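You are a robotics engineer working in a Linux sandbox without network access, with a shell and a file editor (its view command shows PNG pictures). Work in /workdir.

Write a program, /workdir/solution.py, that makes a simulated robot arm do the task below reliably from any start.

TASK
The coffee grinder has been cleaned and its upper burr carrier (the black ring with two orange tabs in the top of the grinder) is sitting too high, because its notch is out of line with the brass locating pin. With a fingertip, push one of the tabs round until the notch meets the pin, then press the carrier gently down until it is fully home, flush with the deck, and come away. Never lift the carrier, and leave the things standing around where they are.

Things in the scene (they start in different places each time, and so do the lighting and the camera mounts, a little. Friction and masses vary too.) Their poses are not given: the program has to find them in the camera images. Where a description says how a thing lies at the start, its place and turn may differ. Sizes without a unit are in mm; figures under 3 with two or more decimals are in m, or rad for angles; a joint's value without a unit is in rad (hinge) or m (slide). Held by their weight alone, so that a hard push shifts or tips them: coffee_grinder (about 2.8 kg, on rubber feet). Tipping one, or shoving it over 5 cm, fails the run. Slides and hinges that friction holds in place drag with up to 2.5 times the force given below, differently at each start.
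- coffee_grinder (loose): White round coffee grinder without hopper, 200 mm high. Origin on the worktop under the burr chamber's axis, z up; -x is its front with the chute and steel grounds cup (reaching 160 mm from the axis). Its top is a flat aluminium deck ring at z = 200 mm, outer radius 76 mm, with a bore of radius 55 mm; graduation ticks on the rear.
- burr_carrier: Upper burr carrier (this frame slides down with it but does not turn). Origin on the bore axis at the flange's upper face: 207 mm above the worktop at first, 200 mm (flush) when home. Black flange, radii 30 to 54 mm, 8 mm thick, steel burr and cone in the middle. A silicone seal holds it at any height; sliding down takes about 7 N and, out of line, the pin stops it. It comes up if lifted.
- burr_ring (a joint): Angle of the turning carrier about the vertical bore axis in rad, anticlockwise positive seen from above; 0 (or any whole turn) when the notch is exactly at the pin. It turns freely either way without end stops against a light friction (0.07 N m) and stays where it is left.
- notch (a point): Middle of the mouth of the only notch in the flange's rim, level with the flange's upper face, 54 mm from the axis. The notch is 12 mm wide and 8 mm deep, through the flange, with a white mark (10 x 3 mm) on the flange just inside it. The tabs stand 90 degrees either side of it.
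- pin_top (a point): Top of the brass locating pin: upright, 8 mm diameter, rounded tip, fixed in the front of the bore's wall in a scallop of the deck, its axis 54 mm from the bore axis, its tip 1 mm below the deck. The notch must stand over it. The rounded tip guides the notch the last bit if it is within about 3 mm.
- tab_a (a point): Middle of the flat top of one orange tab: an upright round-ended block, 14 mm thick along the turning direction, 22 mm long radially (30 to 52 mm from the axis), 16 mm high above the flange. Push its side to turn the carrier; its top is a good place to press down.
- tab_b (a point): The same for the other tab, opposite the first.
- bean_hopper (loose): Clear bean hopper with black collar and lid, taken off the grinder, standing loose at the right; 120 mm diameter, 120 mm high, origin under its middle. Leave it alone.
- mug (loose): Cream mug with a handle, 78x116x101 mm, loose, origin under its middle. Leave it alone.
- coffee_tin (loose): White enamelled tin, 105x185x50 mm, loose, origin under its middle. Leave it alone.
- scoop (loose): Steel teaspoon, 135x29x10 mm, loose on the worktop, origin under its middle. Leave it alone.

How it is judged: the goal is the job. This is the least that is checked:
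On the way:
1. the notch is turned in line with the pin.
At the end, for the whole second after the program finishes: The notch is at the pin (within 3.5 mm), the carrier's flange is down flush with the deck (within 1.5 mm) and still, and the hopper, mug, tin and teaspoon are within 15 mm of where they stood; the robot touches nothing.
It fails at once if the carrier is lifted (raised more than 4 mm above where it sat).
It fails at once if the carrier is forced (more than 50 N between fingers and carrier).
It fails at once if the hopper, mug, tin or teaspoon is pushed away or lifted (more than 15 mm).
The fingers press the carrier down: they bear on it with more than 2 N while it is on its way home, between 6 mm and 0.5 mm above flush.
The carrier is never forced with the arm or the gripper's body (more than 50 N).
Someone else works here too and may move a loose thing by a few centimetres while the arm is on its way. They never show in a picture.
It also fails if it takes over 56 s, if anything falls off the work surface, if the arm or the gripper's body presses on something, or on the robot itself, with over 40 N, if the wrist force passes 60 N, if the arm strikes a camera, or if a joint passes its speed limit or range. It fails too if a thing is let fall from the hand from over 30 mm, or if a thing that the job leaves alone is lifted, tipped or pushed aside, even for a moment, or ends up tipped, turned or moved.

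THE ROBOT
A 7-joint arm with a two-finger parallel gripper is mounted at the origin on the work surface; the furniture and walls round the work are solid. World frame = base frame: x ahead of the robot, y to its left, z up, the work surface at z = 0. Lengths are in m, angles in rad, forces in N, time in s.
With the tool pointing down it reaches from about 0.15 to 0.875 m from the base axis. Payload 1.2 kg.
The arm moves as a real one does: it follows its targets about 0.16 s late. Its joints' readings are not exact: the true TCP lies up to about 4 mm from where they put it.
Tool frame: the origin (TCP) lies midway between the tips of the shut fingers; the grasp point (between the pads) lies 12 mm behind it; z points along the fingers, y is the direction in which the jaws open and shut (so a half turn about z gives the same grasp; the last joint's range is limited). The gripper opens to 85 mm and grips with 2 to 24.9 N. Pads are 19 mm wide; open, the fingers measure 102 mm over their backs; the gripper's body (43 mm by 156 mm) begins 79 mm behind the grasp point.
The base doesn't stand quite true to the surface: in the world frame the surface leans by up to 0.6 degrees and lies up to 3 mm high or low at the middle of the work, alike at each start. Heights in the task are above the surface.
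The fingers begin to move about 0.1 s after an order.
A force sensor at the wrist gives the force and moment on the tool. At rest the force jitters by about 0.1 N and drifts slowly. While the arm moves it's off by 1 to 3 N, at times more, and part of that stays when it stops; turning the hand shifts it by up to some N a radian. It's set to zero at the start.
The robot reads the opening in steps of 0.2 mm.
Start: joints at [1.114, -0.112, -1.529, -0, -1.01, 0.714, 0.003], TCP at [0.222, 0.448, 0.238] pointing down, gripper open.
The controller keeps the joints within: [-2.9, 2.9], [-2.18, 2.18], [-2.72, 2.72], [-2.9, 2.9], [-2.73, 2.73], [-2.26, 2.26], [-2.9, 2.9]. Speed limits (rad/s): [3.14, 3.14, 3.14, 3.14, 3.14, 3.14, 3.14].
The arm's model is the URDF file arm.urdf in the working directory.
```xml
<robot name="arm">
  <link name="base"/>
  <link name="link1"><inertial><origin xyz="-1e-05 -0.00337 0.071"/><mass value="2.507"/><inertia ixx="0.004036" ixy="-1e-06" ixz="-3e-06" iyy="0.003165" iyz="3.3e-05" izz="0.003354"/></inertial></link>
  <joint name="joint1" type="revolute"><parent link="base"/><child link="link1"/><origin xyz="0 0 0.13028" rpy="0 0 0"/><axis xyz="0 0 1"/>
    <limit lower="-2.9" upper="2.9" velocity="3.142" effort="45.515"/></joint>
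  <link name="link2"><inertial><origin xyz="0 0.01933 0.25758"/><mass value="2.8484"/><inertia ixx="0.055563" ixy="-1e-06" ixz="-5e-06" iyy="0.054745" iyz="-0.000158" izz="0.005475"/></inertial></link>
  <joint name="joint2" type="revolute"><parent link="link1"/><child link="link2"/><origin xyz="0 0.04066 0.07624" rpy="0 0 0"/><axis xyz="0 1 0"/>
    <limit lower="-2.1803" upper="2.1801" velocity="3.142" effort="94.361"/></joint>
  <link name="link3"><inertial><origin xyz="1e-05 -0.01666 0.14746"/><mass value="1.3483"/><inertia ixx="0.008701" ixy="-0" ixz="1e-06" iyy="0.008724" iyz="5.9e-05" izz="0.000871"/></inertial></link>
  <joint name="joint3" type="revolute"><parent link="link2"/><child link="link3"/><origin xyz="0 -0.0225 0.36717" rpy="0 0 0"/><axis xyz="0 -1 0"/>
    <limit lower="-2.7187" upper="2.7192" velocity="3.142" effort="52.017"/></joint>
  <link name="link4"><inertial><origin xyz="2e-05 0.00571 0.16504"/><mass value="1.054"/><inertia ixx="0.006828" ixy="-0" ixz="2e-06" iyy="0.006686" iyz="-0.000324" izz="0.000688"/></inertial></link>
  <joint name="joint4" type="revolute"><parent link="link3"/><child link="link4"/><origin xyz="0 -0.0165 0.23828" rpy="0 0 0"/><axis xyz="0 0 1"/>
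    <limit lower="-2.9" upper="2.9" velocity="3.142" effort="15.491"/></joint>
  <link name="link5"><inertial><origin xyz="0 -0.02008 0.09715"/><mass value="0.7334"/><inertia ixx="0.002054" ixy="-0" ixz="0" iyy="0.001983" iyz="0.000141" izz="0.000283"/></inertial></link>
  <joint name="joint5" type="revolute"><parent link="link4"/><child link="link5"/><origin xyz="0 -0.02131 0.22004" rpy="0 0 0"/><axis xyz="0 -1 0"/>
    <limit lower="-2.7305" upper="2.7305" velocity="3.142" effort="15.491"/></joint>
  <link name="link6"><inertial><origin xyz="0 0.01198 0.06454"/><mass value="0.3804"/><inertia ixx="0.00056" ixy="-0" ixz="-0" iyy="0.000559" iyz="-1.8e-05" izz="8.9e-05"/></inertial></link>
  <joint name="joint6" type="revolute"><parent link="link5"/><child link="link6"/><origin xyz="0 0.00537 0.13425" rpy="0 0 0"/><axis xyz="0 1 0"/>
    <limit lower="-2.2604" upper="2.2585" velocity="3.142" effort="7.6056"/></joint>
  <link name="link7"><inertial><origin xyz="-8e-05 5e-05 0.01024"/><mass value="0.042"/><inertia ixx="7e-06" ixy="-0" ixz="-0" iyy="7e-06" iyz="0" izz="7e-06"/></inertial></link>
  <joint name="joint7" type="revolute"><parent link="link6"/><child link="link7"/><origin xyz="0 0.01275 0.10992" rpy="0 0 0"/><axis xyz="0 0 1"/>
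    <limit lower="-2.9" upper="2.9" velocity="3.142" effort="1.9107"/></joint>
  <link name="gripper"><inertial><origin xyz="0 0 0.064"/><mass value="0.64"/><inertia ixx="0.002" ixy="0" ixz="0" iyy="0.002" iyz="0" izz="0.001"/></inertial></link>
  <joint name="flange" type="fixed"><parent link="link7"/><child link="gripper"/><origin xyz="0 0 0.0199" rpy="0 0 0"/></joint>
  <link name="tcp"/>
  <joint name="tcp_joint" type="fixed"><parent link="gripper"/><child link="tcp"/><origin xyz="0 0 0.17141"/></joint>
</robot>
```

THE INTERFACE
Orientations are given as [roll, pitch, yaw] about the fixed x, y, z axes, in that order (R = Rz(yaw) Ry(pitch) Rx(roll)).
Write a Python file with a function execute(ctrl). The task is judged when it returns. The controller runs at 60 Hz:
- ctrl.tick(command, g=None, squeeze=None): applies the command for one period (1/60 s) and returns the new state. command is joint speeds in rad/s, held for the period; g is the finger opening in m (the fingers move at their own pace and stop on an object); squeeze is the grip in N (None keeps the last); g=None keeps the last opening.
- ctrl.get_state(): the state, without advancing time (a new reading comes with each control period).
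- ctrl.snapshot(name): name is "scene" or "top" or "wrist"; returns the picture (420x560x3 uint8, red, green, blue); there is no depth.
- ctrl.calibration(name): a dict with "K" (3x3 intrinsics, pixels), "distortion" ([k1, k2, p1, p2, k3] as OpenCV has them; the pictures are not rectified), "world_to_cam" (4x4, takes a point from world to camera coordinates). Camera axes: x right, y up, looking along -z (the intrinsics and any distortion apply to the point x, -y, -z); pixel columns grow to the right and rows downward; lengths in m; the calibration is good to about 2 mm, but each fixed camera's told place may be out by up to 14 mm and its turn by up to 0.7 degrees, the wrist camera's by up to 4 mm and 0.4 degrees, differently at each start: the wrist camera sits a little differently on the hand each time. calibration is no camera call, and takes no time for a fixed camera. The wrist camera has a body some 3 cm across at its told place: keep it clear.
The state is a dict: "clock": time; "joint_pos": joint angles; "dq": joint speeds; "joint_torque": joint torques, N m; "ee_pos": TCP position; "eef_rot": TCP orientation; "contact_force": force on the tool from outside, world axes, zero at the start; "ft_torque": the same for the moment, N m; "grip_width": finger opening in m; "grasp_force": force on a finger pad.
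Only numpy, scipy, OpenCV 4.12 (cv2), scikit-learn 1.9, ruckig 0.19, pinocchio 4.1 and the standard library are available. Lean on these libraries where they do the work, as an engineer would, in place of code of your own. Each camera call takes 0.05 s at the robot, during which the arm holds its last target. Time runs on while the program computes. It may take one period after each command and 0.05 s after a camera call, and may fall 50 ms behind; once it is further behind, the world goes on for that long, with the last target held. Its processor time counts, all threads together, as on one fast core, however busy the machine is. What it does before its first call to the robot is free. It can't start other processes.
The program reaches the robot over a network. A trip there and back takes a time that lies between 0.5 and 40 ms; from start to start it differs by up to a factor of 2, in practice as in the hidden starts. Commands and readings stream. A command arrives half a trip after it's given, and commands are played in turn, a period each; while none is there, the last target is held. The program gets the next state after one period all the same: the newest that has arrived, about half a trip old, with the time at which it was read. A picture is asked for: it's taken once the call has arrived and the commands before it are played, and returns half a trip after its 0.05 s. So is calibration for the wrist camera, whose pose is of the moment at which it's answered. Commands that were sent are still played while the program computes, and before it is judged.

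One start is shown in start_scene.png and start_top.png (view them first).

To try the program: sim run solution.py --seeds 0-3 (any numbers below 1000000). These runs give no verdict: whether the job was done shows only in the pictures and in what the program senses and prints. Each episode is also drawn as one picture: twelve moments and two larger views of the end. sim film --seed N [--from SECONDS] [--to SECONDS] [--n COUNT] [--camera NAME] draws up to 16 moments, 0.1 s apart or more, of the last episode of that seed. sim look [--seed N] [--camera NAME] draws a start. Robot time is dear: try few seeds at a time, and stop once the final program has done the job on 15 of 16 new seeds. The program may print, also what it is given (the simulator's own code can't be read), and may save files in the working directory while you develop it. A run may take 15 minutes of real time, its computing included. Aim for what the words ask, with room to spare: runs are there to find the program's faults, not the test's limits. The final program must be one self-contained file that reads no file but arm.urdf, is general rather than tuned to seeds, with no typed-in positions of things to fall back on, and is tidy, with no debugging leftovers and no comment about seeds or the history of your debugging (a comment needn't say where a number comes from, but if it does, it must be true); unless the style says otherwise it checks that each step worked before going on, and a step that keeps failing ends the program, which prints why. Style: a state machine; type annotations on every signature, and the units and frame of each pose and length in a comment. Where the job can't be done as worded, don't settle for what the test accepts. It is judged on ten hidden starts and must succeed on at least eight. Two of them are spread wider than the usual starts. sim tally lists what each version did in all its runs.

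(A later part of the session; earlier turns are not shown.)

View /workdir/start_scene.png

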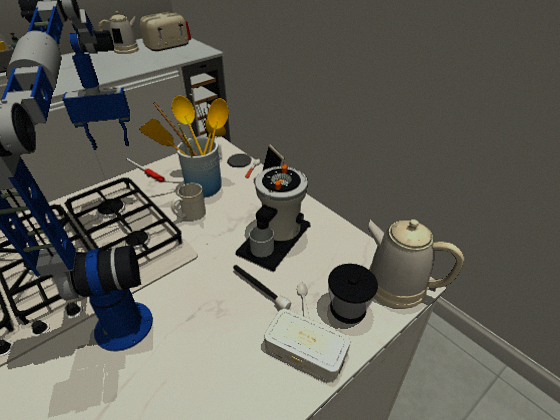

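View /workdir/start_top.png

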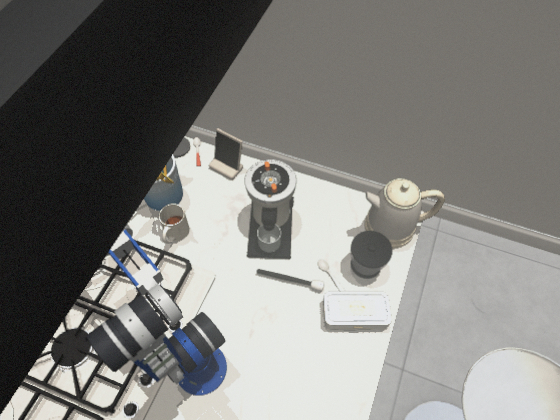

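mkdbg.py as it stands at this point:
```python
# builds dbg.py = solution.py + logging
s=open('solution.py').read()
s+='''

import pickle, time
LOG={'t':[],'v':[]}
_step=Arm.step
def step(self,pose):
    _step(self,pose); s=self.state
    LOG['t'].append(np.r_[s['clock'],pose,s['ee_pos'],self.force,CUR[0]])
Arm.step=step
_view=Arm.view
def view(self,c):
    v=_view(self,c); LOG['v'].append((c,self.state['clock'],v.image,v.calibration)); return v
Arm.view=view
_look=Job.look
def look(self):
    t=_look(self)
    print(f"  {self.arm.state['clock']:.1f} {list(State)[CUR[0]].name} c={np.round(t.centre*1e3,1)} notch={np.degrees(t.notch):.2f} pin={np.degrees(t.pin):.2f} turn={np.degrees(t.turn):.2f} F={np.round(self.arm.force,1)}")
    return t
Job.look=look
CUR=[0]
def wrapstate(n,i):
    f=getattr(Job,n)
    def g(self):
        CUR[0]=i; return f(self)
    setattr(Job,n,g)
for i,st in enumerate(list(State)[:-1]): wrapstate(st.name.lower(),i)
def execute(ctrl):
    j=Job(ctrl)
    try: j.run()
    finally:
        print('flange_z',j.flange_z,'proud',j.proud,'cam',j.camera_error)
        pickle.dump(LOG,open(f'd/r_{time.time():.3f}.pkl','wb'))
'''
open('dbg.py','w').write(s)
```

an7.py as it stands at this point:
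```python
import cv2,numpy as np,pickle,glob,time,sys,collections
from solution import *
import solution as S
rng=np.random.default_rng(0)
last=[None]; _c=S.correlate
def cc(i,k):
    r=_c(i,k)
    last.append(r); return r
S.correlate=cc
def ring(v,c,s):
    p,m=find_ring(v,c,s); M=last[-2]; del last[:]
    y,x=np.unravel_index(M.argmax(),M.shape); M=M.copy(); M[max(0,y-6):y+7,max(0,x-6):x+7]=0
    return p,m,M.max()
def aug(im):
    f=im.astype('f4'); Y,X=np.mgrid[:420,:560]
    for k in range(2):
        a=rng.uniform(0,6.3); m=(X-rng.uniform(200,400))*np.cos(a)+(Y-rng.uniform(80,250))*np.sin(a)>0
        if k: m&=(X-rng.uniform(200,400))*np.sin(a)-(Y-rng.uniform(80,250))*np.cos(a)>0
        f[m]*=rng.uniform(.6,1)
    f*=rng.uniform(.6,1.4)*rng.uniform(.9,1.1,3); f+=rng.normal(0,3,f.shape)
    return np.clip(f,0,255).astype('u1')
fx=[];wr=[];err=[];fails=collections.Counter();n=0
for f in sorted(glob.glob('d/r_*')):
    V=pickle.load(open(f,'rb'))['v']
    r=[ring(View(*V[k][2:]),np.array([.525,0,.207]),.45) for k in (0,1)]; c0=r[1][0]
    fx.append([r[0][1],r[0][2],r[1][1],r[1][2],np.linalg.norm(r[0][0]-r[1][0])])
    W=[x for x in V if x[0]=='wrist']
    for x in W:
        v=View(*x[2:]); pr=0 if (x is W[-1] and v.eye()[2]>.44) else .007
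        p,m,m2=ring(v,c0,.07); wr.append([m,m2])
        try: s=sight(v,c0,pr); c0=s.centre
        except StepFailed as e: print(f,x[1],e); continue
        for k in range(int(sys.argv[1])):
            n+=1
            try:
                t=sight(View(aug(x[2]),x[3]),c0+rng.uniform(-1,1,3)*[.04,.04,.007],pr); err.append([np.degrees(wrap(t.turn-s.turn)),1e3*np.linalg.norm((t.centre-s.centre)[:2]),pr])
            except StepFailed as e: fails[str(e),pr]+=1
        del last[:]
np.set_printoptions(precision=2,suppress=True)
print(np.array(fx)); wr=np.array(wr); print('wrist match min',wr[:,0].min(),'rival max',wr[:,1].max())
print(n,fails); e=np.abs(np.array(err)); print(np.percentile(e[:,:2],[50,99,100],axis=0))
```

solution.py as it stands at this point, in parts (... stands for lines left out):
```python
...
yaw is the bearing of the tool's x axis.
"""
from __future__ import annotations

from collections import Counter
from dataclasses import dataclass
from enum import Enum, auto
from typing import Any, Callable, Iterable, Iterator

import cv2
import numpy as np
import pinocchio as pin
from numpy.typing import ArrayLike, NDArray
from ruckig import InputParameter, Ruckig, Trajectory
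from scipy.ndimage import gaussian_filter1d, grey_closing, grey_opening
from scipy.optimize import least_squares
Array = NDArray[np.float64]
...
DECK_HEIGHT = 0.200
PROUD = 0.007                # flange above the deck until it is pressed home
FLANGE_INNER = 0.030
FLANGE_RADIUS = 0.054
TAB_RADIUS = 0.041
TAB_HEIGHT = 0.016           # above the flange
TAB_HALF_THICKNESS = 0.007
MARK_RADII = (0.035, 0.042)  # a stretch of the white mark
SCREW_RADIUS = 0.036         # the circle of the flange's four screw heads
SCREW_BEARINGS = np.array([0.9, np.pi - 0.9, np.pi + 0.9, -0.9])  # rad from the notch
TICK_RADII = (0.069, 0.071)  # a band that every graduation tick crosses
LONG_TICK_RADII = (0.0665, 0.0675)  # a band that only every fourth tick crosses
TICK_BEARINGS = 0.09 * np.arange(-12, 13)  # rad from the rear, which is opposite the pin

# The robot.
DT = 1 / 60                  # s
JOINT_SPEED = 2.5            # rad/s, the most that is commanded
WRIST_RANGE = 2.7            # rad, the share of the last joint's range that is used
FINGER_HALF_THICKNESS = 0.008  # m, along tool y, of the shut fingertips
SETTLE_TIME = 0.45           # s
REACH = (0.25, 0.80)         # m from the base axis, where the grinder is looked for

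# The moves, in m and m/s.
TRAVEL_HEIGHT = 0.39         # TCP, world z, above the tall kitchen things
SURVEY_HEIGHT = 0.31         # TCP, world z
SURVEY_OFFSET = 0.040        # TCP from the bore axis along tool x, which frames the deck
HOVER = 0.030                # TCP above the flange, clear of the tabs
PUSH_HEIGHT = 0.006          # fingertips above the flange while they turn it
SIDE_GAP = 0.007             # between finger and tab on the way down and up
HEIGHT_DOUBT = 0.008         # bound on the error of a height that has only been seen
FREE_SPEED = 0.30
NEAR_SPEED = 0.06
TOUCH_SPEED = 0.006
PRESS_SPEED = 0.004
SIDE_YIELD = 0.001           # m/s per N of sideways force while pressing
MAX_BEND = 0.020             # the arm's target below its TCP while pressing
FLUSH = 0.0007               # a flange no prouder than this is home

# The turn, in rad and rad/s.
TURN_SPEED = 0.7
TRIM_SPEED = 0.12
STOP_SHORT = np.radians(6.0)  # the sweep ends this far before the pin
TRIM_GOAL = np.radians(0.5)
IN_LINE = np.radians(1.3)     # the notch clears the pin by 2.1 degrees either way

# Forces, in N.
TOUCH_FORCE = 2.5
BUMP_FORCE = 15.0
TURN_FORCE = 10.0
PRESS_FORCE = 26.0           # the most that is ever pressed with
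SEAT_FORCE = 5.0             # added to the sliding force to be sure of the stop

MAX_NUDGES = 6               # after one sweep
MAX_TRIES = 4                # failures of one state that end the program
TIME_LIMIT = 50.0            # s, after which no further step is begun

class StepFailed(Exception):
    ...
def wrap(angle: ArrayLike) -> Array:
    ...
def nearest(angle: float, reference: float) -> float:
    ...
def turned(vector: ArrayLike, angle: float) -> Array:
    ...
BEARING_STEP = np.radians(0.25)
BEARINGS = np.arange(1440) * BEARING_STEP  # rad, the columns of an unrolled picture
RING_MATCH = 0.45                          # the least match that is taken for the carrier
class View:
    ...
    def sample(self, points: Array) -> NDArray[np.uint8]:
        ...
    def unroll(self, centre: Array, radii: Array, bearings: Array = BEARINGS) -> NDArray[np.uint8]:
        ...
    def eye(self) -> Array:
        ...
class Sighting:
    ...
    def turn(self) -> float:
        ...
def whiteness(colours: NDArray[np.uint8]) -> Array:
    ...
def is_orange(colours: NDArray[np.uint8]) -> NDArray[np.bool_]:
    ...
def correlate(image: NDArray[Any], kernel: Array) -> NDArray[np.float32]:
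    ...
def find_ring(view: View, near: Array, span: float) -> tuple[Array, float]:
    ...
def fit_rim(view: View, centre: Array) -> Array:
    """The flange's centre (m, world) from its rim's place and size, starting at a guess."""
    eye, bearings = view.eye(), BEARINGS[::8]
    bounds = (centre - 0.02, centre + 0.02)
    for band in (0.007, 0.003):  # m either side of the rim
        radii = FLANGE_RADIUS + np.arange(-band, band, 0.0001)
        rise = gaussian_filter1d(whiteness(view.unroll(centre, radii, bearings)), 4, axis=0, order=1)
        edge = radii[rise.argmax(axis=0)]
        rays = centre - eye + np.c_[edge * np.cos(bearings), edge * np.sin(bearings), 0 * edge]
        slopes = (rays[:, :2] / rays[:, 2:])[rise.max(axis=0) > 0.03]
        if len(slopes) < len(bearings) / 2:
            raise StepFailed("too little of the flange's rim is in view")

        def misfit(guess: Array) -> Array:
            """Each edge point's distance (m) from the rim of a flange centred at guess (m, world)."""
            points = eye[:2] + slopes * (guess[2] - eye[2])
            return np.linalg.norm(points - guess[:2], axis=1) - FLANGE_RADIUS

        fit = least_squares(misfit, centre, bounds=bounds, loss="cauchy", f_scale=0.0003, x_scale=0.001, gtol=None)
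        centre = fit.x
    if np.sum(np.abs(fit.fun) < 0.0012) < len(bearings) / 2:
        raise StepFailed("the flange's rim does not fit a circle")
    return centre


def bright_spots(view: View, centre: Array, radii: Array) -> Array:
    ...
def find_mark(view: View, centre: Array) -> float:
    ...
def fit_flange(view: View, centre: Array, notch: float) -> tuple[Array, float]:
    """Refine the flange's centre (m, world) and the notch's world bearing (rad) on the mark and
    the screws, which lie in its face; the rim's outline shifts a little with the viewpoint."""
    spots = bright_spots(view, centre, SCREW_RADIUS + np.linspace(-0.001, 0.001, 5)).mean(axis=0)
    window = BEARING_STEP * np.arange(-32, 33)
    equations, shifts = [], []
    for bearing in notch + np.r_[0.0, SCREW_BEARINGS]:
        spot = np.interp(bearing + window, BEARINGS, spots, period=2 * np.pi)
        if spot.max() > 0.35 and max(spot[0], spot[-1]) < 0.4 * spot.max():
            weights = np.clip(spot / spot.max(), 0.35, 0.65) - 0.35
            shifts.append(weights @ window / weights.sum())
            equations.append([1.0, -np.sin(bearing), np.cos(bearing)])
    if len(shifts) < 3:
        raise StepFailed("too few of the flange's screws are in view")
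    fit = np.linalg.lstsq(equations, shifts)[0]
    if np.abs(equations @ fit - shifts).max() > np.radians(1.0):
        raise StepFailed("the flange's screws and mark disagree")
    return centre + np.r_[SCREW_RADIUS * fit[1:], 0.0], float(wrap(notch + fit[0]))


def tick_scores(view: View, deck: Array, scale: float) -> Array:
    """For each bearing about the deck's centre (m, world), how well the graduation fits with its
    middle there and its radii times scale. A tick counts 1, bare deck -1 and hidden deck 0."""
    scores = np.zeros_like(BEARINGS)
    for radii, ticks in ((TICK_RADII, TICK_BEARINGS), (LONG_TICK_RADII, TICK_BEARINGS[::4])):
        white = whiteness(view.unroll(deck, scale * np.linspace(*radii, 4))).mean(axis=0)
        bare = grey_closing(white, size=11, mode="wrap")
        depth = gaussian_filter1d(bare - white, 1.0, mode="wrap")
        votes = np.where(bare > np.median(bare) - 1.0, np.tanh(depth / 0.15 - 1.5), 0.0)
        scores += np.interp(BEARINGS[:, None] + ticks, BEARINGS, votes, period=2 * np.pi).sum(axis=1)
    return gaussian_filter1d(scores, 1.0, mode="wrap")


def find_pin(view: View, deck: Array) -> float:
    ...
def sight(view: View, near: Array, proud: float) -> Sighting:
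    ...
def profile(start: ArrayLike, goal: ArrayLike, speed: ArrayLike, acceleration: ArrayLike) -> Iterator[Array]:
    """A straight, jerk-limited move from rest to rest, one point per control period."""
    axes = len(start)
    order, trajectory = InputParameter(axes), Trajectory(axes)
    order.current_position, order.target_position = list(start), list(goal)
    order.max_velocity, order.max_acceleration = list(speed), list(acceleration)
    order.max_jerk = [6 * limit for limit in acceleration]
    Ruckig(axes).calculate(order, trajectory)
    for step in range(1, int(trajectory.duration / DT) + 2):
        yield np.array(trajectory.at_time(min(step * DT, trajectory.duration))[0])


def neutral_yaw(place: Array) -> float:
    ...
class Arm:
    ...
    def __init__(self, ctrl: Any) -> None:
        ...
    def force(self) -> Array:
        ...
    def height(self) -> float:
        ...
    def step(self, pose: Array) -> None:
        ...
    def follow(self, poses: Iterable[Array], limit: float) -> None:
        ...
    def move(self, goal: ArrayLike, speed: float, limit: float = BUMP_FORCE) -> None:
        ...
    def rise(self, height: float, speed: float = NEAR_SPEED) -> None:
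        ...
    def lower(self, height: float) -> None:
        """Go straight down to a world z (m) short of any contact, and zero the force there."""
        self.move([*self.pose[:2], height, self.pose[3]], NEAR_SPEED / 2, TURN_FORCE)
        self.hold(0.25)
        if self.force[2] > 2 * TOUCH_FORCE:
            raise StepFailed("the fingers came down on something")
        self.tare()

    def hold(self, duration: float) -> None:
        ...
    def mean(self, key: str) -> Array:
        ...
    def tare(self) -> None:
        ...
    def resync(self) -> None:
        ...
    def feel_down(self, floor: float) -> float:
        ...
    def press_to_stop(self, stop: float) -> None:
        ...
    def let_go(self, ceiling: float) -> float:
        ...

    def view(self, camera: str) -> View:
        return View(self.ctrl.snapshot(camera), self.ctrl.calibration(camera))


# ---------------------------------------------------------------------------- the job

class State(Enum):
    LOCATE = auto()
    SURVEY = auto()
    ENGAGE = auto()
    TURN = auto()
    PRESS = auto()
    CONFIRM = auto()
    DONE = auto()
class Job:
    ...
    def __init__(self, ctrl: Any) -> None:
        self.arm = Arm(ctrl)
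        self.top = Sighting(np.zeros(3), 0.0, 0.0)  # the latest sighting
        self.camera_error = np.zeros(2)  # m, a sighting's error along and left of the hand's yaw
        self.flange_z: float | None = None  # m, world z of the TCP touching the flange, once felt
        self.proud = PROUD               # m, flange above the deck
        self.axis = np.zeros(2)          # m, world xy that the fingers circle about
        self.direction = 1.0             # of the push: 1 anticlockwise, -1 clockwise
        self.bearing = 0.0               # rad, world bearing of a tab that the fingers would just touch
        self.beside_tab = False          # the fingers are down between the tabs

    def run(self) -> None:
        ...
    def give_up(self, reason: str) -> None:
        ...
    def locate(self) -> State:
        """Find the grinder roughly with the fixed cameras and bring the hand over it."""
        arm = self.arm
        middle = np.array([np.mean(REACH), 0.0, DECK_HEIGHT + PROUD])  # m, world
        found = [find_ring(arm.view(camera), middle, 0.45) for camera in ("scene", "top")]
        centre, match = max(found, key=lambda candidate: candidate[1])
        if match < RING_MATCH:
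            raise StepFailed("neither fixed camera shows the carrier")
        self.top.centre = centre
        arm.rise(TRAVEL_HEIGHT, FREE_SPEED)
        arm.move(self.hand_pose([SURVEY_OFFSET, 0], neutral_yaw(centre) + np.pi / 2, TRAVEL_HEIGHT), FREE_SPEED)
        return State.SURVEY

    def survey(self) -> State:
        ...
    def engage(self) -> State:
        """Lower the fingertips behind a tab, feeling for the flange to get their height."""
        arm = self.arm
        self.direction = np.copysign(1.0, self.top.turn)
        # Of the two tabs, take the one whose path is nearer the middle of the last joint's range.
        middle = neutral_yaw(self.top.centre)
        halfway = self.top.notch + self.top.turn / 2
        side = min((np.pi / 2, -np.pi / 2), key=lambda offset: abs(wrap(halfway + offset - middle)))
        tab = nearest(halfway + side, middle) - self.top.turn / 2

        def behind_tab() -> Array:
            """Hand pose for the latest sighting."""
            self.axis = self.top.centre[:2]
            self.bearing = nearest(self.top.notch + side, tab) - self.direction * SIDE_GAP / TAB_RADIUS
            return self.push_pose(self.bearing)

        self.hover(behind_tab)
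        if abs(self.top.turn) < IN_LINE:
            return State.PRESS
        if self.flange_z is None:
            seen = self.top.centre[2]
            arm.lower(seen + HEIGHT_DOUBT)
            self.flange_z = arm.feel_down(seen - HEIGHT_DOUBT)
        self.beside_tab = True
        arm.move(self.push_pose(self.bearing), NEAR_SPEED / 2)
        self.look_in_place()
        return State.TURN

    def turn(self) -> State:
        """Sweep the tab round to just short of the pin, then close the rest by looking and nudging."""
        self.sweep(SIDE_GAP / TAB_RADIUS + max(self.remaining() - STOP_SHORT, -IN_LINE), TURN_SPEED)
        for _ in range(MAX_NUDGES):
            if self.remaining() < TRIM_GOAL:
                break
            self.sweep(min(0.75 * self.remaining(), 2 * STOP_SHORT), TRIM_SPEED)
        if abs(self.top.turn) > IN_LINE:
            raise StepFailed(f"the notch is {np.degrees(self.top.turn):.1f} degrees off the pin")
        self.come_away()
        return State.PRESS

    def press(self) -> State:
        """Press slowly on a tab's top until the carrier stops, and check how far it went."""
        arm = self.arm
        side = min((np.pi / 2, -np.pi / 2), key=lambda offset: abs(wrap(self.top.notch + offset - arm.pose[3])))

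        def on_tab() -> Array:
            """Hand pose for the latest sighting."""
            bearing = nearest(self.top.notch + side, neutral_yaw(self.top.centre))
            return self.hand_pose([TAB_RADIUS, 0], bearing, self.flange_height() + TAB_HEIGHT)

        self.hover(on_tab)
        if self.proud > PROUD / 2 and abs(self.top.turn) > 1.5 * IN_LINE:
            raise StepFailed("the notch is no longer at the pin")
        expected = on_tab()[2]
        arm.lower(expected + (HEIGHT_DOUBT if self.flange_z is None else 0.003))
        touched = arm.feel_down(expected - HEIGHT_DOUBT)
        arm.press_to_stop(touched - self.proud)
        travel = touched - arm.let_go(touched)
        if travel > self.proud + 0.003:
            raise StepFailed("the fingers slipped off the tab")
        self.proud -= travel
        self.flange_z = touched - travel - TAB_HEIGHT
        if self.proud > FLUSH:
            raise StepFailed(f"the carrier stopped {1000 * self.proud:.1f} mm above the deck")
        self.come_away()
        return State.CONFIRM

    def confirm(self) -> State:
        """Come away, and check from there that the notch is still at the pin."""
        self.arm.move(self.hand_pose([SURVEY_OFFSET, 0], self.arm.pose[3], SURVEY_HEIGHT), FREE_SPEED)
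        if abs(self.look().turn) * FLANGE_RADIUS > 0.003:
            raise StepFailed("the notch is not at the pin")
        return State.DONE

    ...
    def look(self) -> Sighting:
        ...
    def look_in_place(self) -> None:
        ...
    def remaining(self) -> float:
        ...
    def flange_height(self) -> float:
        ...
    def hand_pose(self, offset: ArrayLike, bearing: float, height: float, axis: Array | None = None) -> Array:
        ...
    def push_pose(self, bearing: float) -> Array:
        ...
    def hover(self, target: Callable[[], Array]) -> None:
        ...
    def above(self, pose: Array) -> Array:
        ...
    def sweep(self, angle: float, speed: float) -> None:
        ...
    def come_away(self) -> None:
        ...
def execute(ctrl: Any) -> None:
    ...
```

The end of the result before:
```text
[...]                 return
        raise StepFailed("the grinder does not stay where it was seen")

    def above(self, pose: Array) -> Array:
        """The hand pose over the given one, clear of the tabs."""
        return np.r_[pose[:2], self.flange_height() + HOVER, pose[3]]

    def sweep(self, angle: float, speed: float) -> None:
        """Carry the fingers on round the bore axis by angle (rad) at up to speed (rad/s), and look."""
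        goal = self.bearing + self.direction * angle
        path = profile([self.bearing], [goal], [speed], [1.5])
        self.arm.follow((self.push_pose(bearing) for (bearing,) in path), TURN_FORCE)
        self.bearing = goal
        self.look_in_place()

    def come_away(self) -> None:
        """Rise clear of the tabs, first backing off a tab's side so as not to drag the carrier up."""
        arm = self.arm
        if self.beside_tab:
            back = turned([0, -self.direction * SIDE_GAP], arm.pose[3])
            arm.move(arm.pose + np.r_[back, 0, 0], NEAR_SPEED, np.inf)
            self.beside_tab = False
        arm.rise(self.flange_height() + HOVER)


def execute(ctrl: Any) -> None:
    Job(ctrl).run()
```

```bash
cd /workdir; python - <<'E'
s=open('solution.py').read()
def rep(a,b):
    global s
    assert a in s,a
    s=s.replace(a,b)
rep("A straight, jerk-limited move from rest to rest, one point per control period.","A jerk-limited move from rest to rest in the caller's units, one point per control period.")
rep("# rad, the share of the last joint's range that is used","# rad either way, as much of the last joint's range as is used")
rep("from typing import","from operator import itemgetter\nfrom typing import")
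rep("key=lambda candidate: candidate[1]","key=itemgetter(1)")
rep("side = min((np.pi / 2, -np.pi / 2), key=lambda offset: abs(wrap(halfway + offset - middle)))","side = nearer_tab(halfway, middle)")
rep("side = min((np.pi / 2, -np.pi / 2), key=lambda offset: abs(wrap(self.top.notch + offset - arm.pose[3])))","side = nearer_tab(self.top.notch, arm.pose[3])")
rep('''class State(Enum):''','''def nearer_tab(notch: float, bearing: float) -> float:
    """The angle (rad) from the notch to the tab nearer a bearing; both are world bearings (rad)."""
    return float(np.copysign(np.pi / 2, wrap(bearing - notch)))


class State(Enum):''')
rep('''        if self.flange_z is None:
            seen = self.top.centre[2]
            arm.lower(seen + HEIGHT_DOUBT)
            self.flange_z = arm.feel_down(seen - HEIGHT_DOUBT)
''','''        seen = self.top.centre[2]  # m, world z
        arm.lower(seen + HEIGHT_DOUBT)
        self.flange_z = arm.feel_down(seen - HEIGHT_DOUBT)
''')
rep("TURN_FORCE = 10.0\n","NEAR_FORCE = 10.0            # ends a descent to the carrier or a push on a tab\n")
s=s.replace("TURN_FORCE","NEAR_FORCE")
rep("BUMP_FORCE = 15.0\n","BUMP_FORCE = 15.0            # ends a free move\n")
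rep("expected = on_tab()[2]\n","expected = on_tab()[2]  # m, world z of the tab's top\n")
rep("MAX_BEND = 0.020             # the arm's target below its TCP while pressing","MAX_BEND = 0.020             # the most the arm's target goes below the carrier's stop")
rep("        fit = least_squares(misfit, centre, bounds=bounds, loss=\"cauchy\", f_scale=0.0003, x_scale=0.001, gtol=None)","        fit = least_squares(misfit, centre, bounds=bounds, loss=\"cauchy\",\n                            f_scale=0.0003, x_scale=0.001, gtol=None)")
rep("bounds = (centre - 0.02, centre + 0.02)\n","bounds = (centre - 0.02, centre + 0.02)  # m, world\n")
open('solution.py','w').write(s)
E
python kin.py | grep -c PRESS; grep -n lambda solution.py; sim run solution.py --seeds 1000-1007
```

```text
36
seed 1000: ran (32.62 s, 0.12 s of it while the program computed)
  peaks (forces smoothed over 0.04 s; joint_speed as a share of its limit): {'wrist_N': 12.32, 'joint_speed': 0.63}; upsets: ['coffee_grinder was moved 30 mm at 7.8 s']
  printed:
    Done: the flange is -0.03 mm from flush by touch, the notch 0.11 mm from the pin by sight.
seed 1001: ran (41.98 s, 0.14 s of it while the program computed)
  peaks (forces smoothed over 0.04 s; joint_speed as a share of its limit): {'wrist_N': 12.51, 'joint_speed': 0.64}; upsets: ['coffee_grinder was moved 31 mm at 12.1 s']
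  printed:
    ENGAGE failed, trying again: the grinder has moved
    Done: the flange is 0.02 mm from flush by touch, the notch 0.49 mm from the pin by sight.
seed 1002: ran (32.5 s, 0.14 s of it while the program computed)
  peaks (forces smoothed over 0.04 s; joint_speed as a share of its limit): {'wrist_N': 12.55, 'joint_speed': 0.63}
  printed:
    Done: the flange is 0.10 mm from flush by touch, the notch 0.25 mm from the pin by sight.
seed 1003: ran (32.52 s, 0.13 s of it while the program computed)
  peaks (forces smoothed over 0.04 s; joint_speed as a share of its limit): {'wrist_N': 12.3, 'joint_speed': 0.63}; upsets: ['coffee_grinder was moved 34 mm at 8.5 s']
  printed:
    Done: the flange is 0.06 mm from flush by touch, the notch 0.21 mm from the pin by sight.
seed 1004: ran (33.85 s, 0.13 s of it while the program computed)
  peaks (forces smoothed over 0.04 s; joint_speed as a share of its limit): {'wrist_N': 12.52, 'joint_speed': 0.64}; upsets: ['coffee_grinder was moved 32 mm at 8.9 s']
  printed:
    Done: the flange is 0.06 mm from flush by touch, the notch 0.20 mm from the pin by sight.
seed 1005: ran (33.22 s, 0.12 s of it while the program computed)
  peaks (forces smoothed over 0.04 s; joint_speed as a share of its limit): {'wrist_N': 12.54, 'joint_speed': 0.63}
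  printed:
    CONFIRM failed, trying again: the flange's screws and mark disagree
    CONFIRM failed, trying again: the flange's screws and mark disagree
    CONFIRM failed, trying again: the flange's screws and mark disagree
    Stopped: CONFIRM keeps failing: the flange's screws and mark disagree
seed 1006: ran (42.75 s, 0.05 s of it while the program computed)
  peaks (forces smoothed over 0.04 s; joint_speed as a share of its limit): {'wrist_N': 12.48, 'joint_speed': 0.64}; upsets: ['coffee_grinder was moved 27 mm at 9.9 s']
  printed:
    ENGAGE failed, trying again: the deck's ticks cannot be read
    Done: the flange is 0.02 mm from flush by touch, the notch 0.45 mm from the pin by sight.
seed 1007: ran (31.38 s, 0.12 s of it while the program computed)
  peaks (forces smoothed over 0.04 s; joint_speed as a share of its limit): {'wrist_N': 12.66, 'joint_speed': 0.64}; upsets: ['coffee_grinder was moved 19 mm at 8.0 s']
  printed:
    Done: the flange is 0.01 mm from flush by touch, the notch 0.41 mm from the pin by sight.
seed 1000 drawn, picture: /workdir/pics/film_30_1000.png
seed 1001 drawn, picture: /workdir/pics/film_30_1001.png
seed 1002 drawn, picture: /workdir/pics/film_30_1002.png
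seed 1003 drawn, picture: /workdir/pics/film_30_1003.png
seed 1004 drawn, picture: /workdir/pics/film_30_1004.png
seed 1005 drawn, picture: /workdir/pics/film_30_1005.png
seed 1006 drawn, picture: /workdir/pics/film_30_1006.png
seed 1007 drawn, picture: /workdir/pics/film_30_1007.png
8 run
```

View /workdir/pics/film_30_1005.png

```bash
cd /workdir; sim film --seed 1001 --from 10.5 --to 16 --n 12 --camera wrist; python mkdbg.py; sim run dbg.py --seeds 1005; cat > an8.py <<'E'
import cv2,numpy as np,pickle,glob
from solution import *
V=pickle.load(open(sorted(glob.glob('d/r_*'))[-1],'rb'))['v']
c0=find_ring(View(*V[1][2:]),np.array([.525,0,.207]),.45)[0]
v=View(*V[-1][2:]); C=fit_rim(v,find_ring(v,c0,.07)[0]); n=find_mark(v,C); print(C,np.degrees(n))
u=v.unroll(C,np.arange(.078,.026,-.0003)).copy(); u[[80,140],::6]=(255,0,0)
sp=bright_spots(v,C,SCREW_RADIUS+np.linspace(-.001,.001,5)).mean(0)
g=np.zeros((150,1440,3),'u1'); cv2.polylines(g,[np.c_[np.arange(1440),149-sp*70].astype('i4')],False,(255,255,255))
for b in n+np.r_[0,SCREW_BEARINGS]: g[:,int(b/BEARING_STEP)%1440]=(255,0,0)
cv2.imwrite('m.png',np.vstack([u,g])[...,::-1])
E
python an8.py
```

View /workdir/m.png

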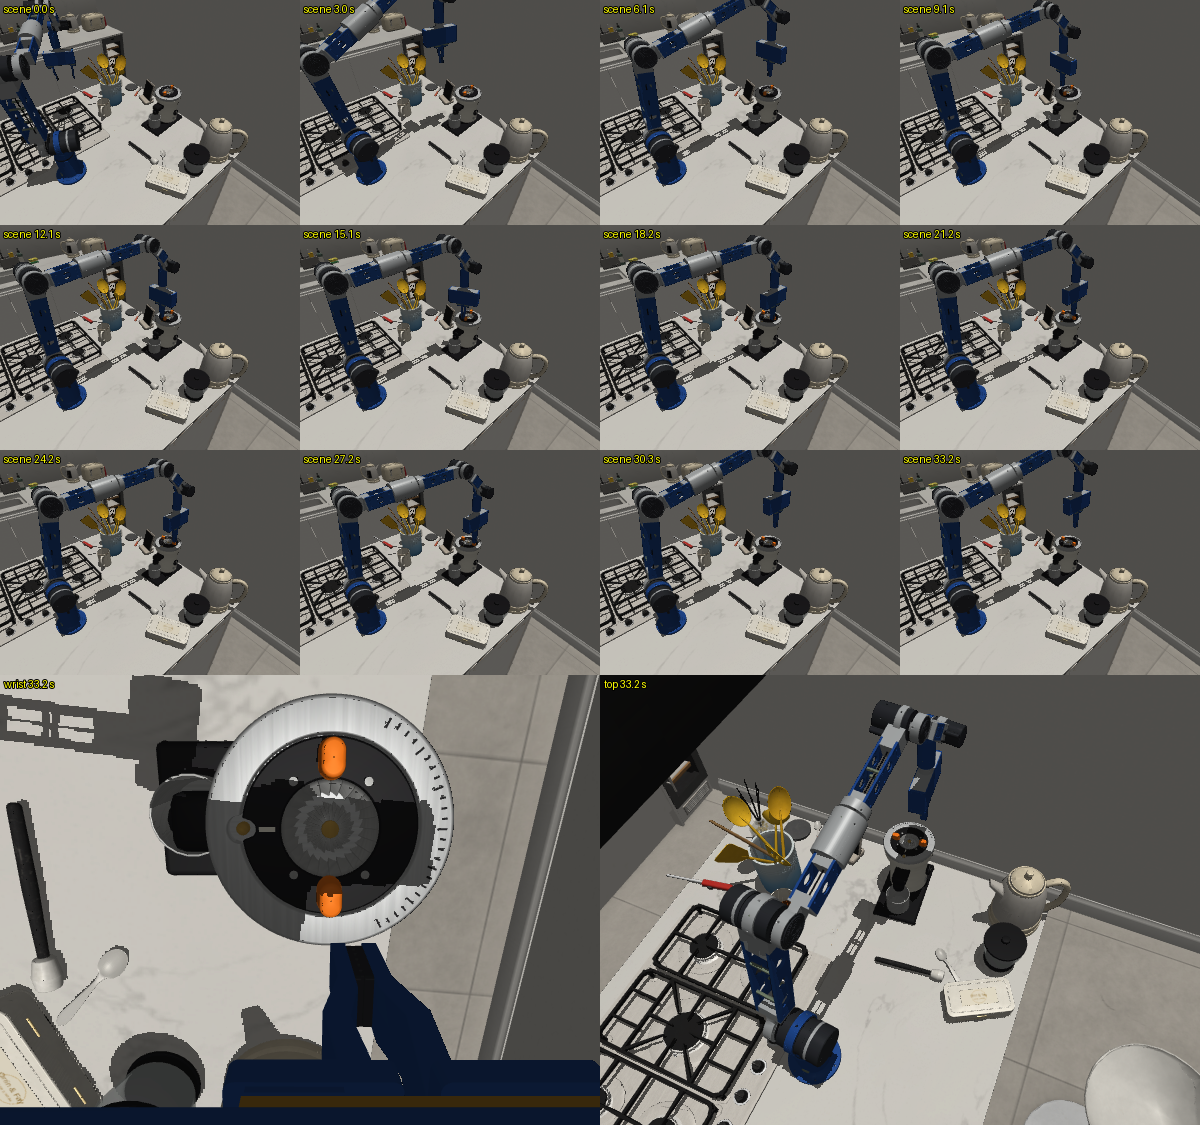

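```text
picture: /workdir/pics/part_1_1001.png
seed 1005: ran (33.22 s, 0.12 s of it while the program computed)
  peaks (forces smoothed over 0.04 s; joint_speed as a share of its limit): {'wrist_N': 12.54, 'joint_speed': 0.63}
  printed:
      4.9 SURVEY c=[622.9  -7.7 204.6] notch=107.08 pin=-174.00 turn=78.92 F=[-0.   0.1  0.2]
      7.6 SURVEY c=[621.2 -14.2 206.4] notch=107.12 pin=-174.00 turn=78.88 F=[0.2 0.1 0.2]
      9.7 ENGAGE c=[621.5 -11.6 205. ] notch=107.15 pin=-174.00 turn=78.85 F=[ 0.3  0.3 -0. ]
      14.0 ENGAGE c=[621.7 -11.6 205.3] notch=107.16 pin=-174.00 turn=78.84 F=[-0.2  0.3  0.2]
      17.2 TURN c=[623.  -11.7 204.9] notch=178.94 pin=-173.75 turn=7.31 F=[-3.7  1.3 -0.6]
      18.8 TURN c=[623.1 -11.7 204.9] notch=-175.18 pin=-174.00 turn=1.18 F=[-3.8  2.7 -0.5]
      19.7 TURN c=[623.1 -11.7 204.9] notch=-174.33 pin=-174.00 turn=0.33 F=[-3.6  3.  -1. ]
      21.8 PRESS c=[622.8 -11.5 205.3] notch=-174.25 pin=-174.00 turn=0.25 F=[-0.1 -0.1  0.2]
    CONFIRM failed, trying again: the flange's screws and mark disagree
    CONFIRM failed, trying again: the flange's screws and mark disagree
    CONFIRM failed, trying again: the flange's screws and mark disagree
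    Stopped: CONFIRM keeps failing: the flange's screws and mark disagree
    flange_z 0.19656577367395794 proud 5.701505206250849e-05 cam [-0.00326457  0.00067714]
seed 1005 drawn, picture: /workdir/pics/film_31_1005.png
1 run
[ 0.62308475 -0.00717095  0.20268772] 186.0
```

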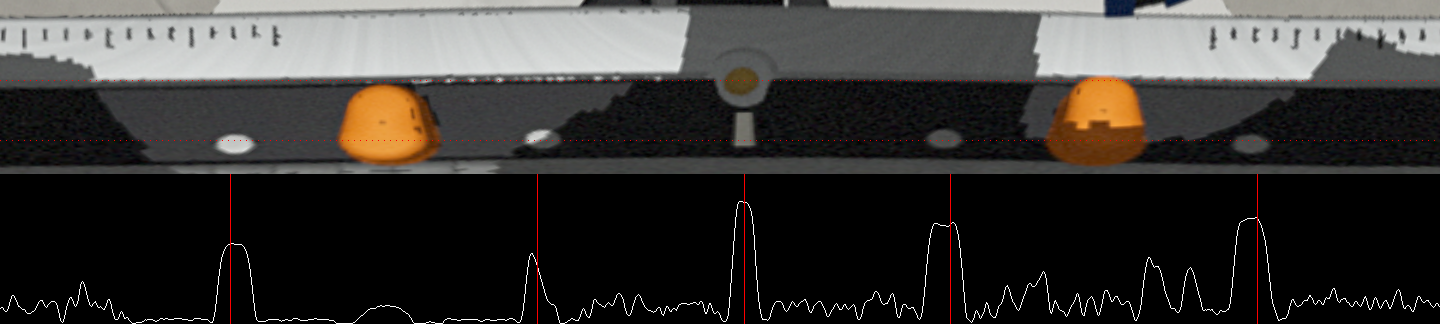

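```bash
cd /workdir; sed -i 's/for k in range(2):/for k in range(2):/; s/f\[m\]\*=rng.uniform(.6,1)/f[m]*=rng.uniform(.38,.6) if k else rng.uniform(.8,1)/; s/f\*=rng.uniform(.6,1.4)/f*=rng.uniform(.8,1.3)/' an7.py; echo before; python an7.py 10 | tail -9; python - <<'E'
s=open('solution.py').read()
def rep(a,b):
    global s
    assert a in s,a
    s=s.replace(a,b)
a=s.index("    equations, shifts = [], []"); b=s.index("def tick_scores")
s=s[:a]+'''    equations, shifts = [], []
    for offset, width in [(0.0, MARK_WIDTH)] + [(screw, SCREW_WIDTH) for screw in SCREW_BEARINGS]:
        bearing = notch + offset
        spot = np.interp(bearing + window, BEARINGS, spots, period=2 * np.pi)
        if spot.max() < 0.35:
            continue
        inside = np.clip((spot / spot.max() - 0.35) / 0.3, 0, 1)
        # A spot of the wrong width is partly hidden or cut by a shadow's edge.
        if abs(inside.sum() * BEARING_STEP * SCREW_RADIUS - width) < 0.001:
            shifts.append(inside @ window / inside.sum())
            equations.append([1.0, -np.sin(bearing), np.cos(bearing)])
    if len(shifts) < 3:
        raise StepFailed("too few of the flange's screws are in view")
    fit = np.linalg.lstsq(equations, shifts)[0]
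    if np.abs(equations @ fit - shifts).max() > np.radians(1.0):
        raise StepFailed("the flange's screws and mark disagree")
    return centre + np.r_[SCREW_RADIUS * fit[1:], 0.0], float(wrap(notch + fit[0]))


'''+s[b:]
rep("SCREW_RADIUS = 0.036 ","MARK_WIDTH = 0.003\nSCREW_WIDTH = 0.0053\nSCREW_RADIUS = 0.036 ")
rep("        self.beside_tab = True\n","")
rep("        self.sweep(SIDE_GAP / TAB_RADIUS +","        self.pushing = True\n        self.sweep(SIDE_GAP / TAB_RADIUS +")
rep("self.beside_tab = False          # the fingers are down between the tabs","self.pushing = False             # the fingers may be against a tab's side")
s=s.replace("beside_tab","pushing")
rep('''        """Come away, and check from there that the notch is still at the pin."""
        self.arm.move(self.hand_pose([SURVEY_OFFSET, 0], self.arm.pose[3], SURVEY_HEIGHT), FREE_SPEED)
''','''        """Come away, and check that the notch is still at the pin; each try looks from a new yaw."""
        yaw = self.arm.pose[3] + np.copysign(0.3, neutral_yaw(self.top.centre) - self.arm.pose[3])
        self.arm.move(self.hand_pose([SURVEY_OFFSET, 0], yaw, SURVEY_HEIGHT), FREE_SPEED)
''')
open('solution.py','w').write(s)
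t=s.replace("        # A spot of the wrong","        WID.append((width,inside.sum() * BEARING_STEP * SCREW_RADIUS))\n        # A spot")+"\nWID=[]\n"
open('solw.py','w').write(t)
E
echo after; python an7.py 10 | tail -6; sed 's/from solution import/from solw import/; s/import solution as S/import solw as S/' an7.py > an9.py; cat >> an9.py <<'E'
W=np.array(S.WID)*1e3
for w in (3,5.3): print(w,np.percentile(W[abs(W[:,0]-w)<.01,1],[0,2,10,50,90,98,100]))
E
sed -i '/^print(n,fails)/d' an9.py; python an9.py 0 | tail -2
```

View /workdir/pics/part_1_1001.png

```text
before
 [0.77 0.59 0.82 0.56 0.01]
 [0.76 0.57 0.83 0.44 0.01]
 [0.75 0.49 0.82 0.5  0.02]
 [0.75 0.54 0.83 0.55 0.02]]
wrist match min 0.6296762228012085 rival max 0.36678433418273926
1240 Counter({("the flange's screws and mark disagree", 0.007): 15, ("the notch's white mark is not in view", 0.007): 7, ("the deck's ticks cannot be read", 0.007): 1, ("the flange's screws and mark disagree", 0): 1})
[[0.01 0.01]
 [0.43 0.47]
 [0.7  0.8 ]]
after
 [0.75 0.54 0.83 0.55 0.02]]
wrist match min 0.6296762228012085 rival max 0.36678433418273926
1280 Counter({("the notch's white mark is not in view", 0.007): 7, ("the deck's ticks cannot be read", 0.007): 4})
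[[0.01 0.02]
 [0.29 0.57]
 [0.5  0.7 ]]
3 [3.19 3.22 3.34 3.48 3.67 3.91 3.92]
5.3 [2.57 4.69 5.17 5.5  5.7  5.82 6.01]
```

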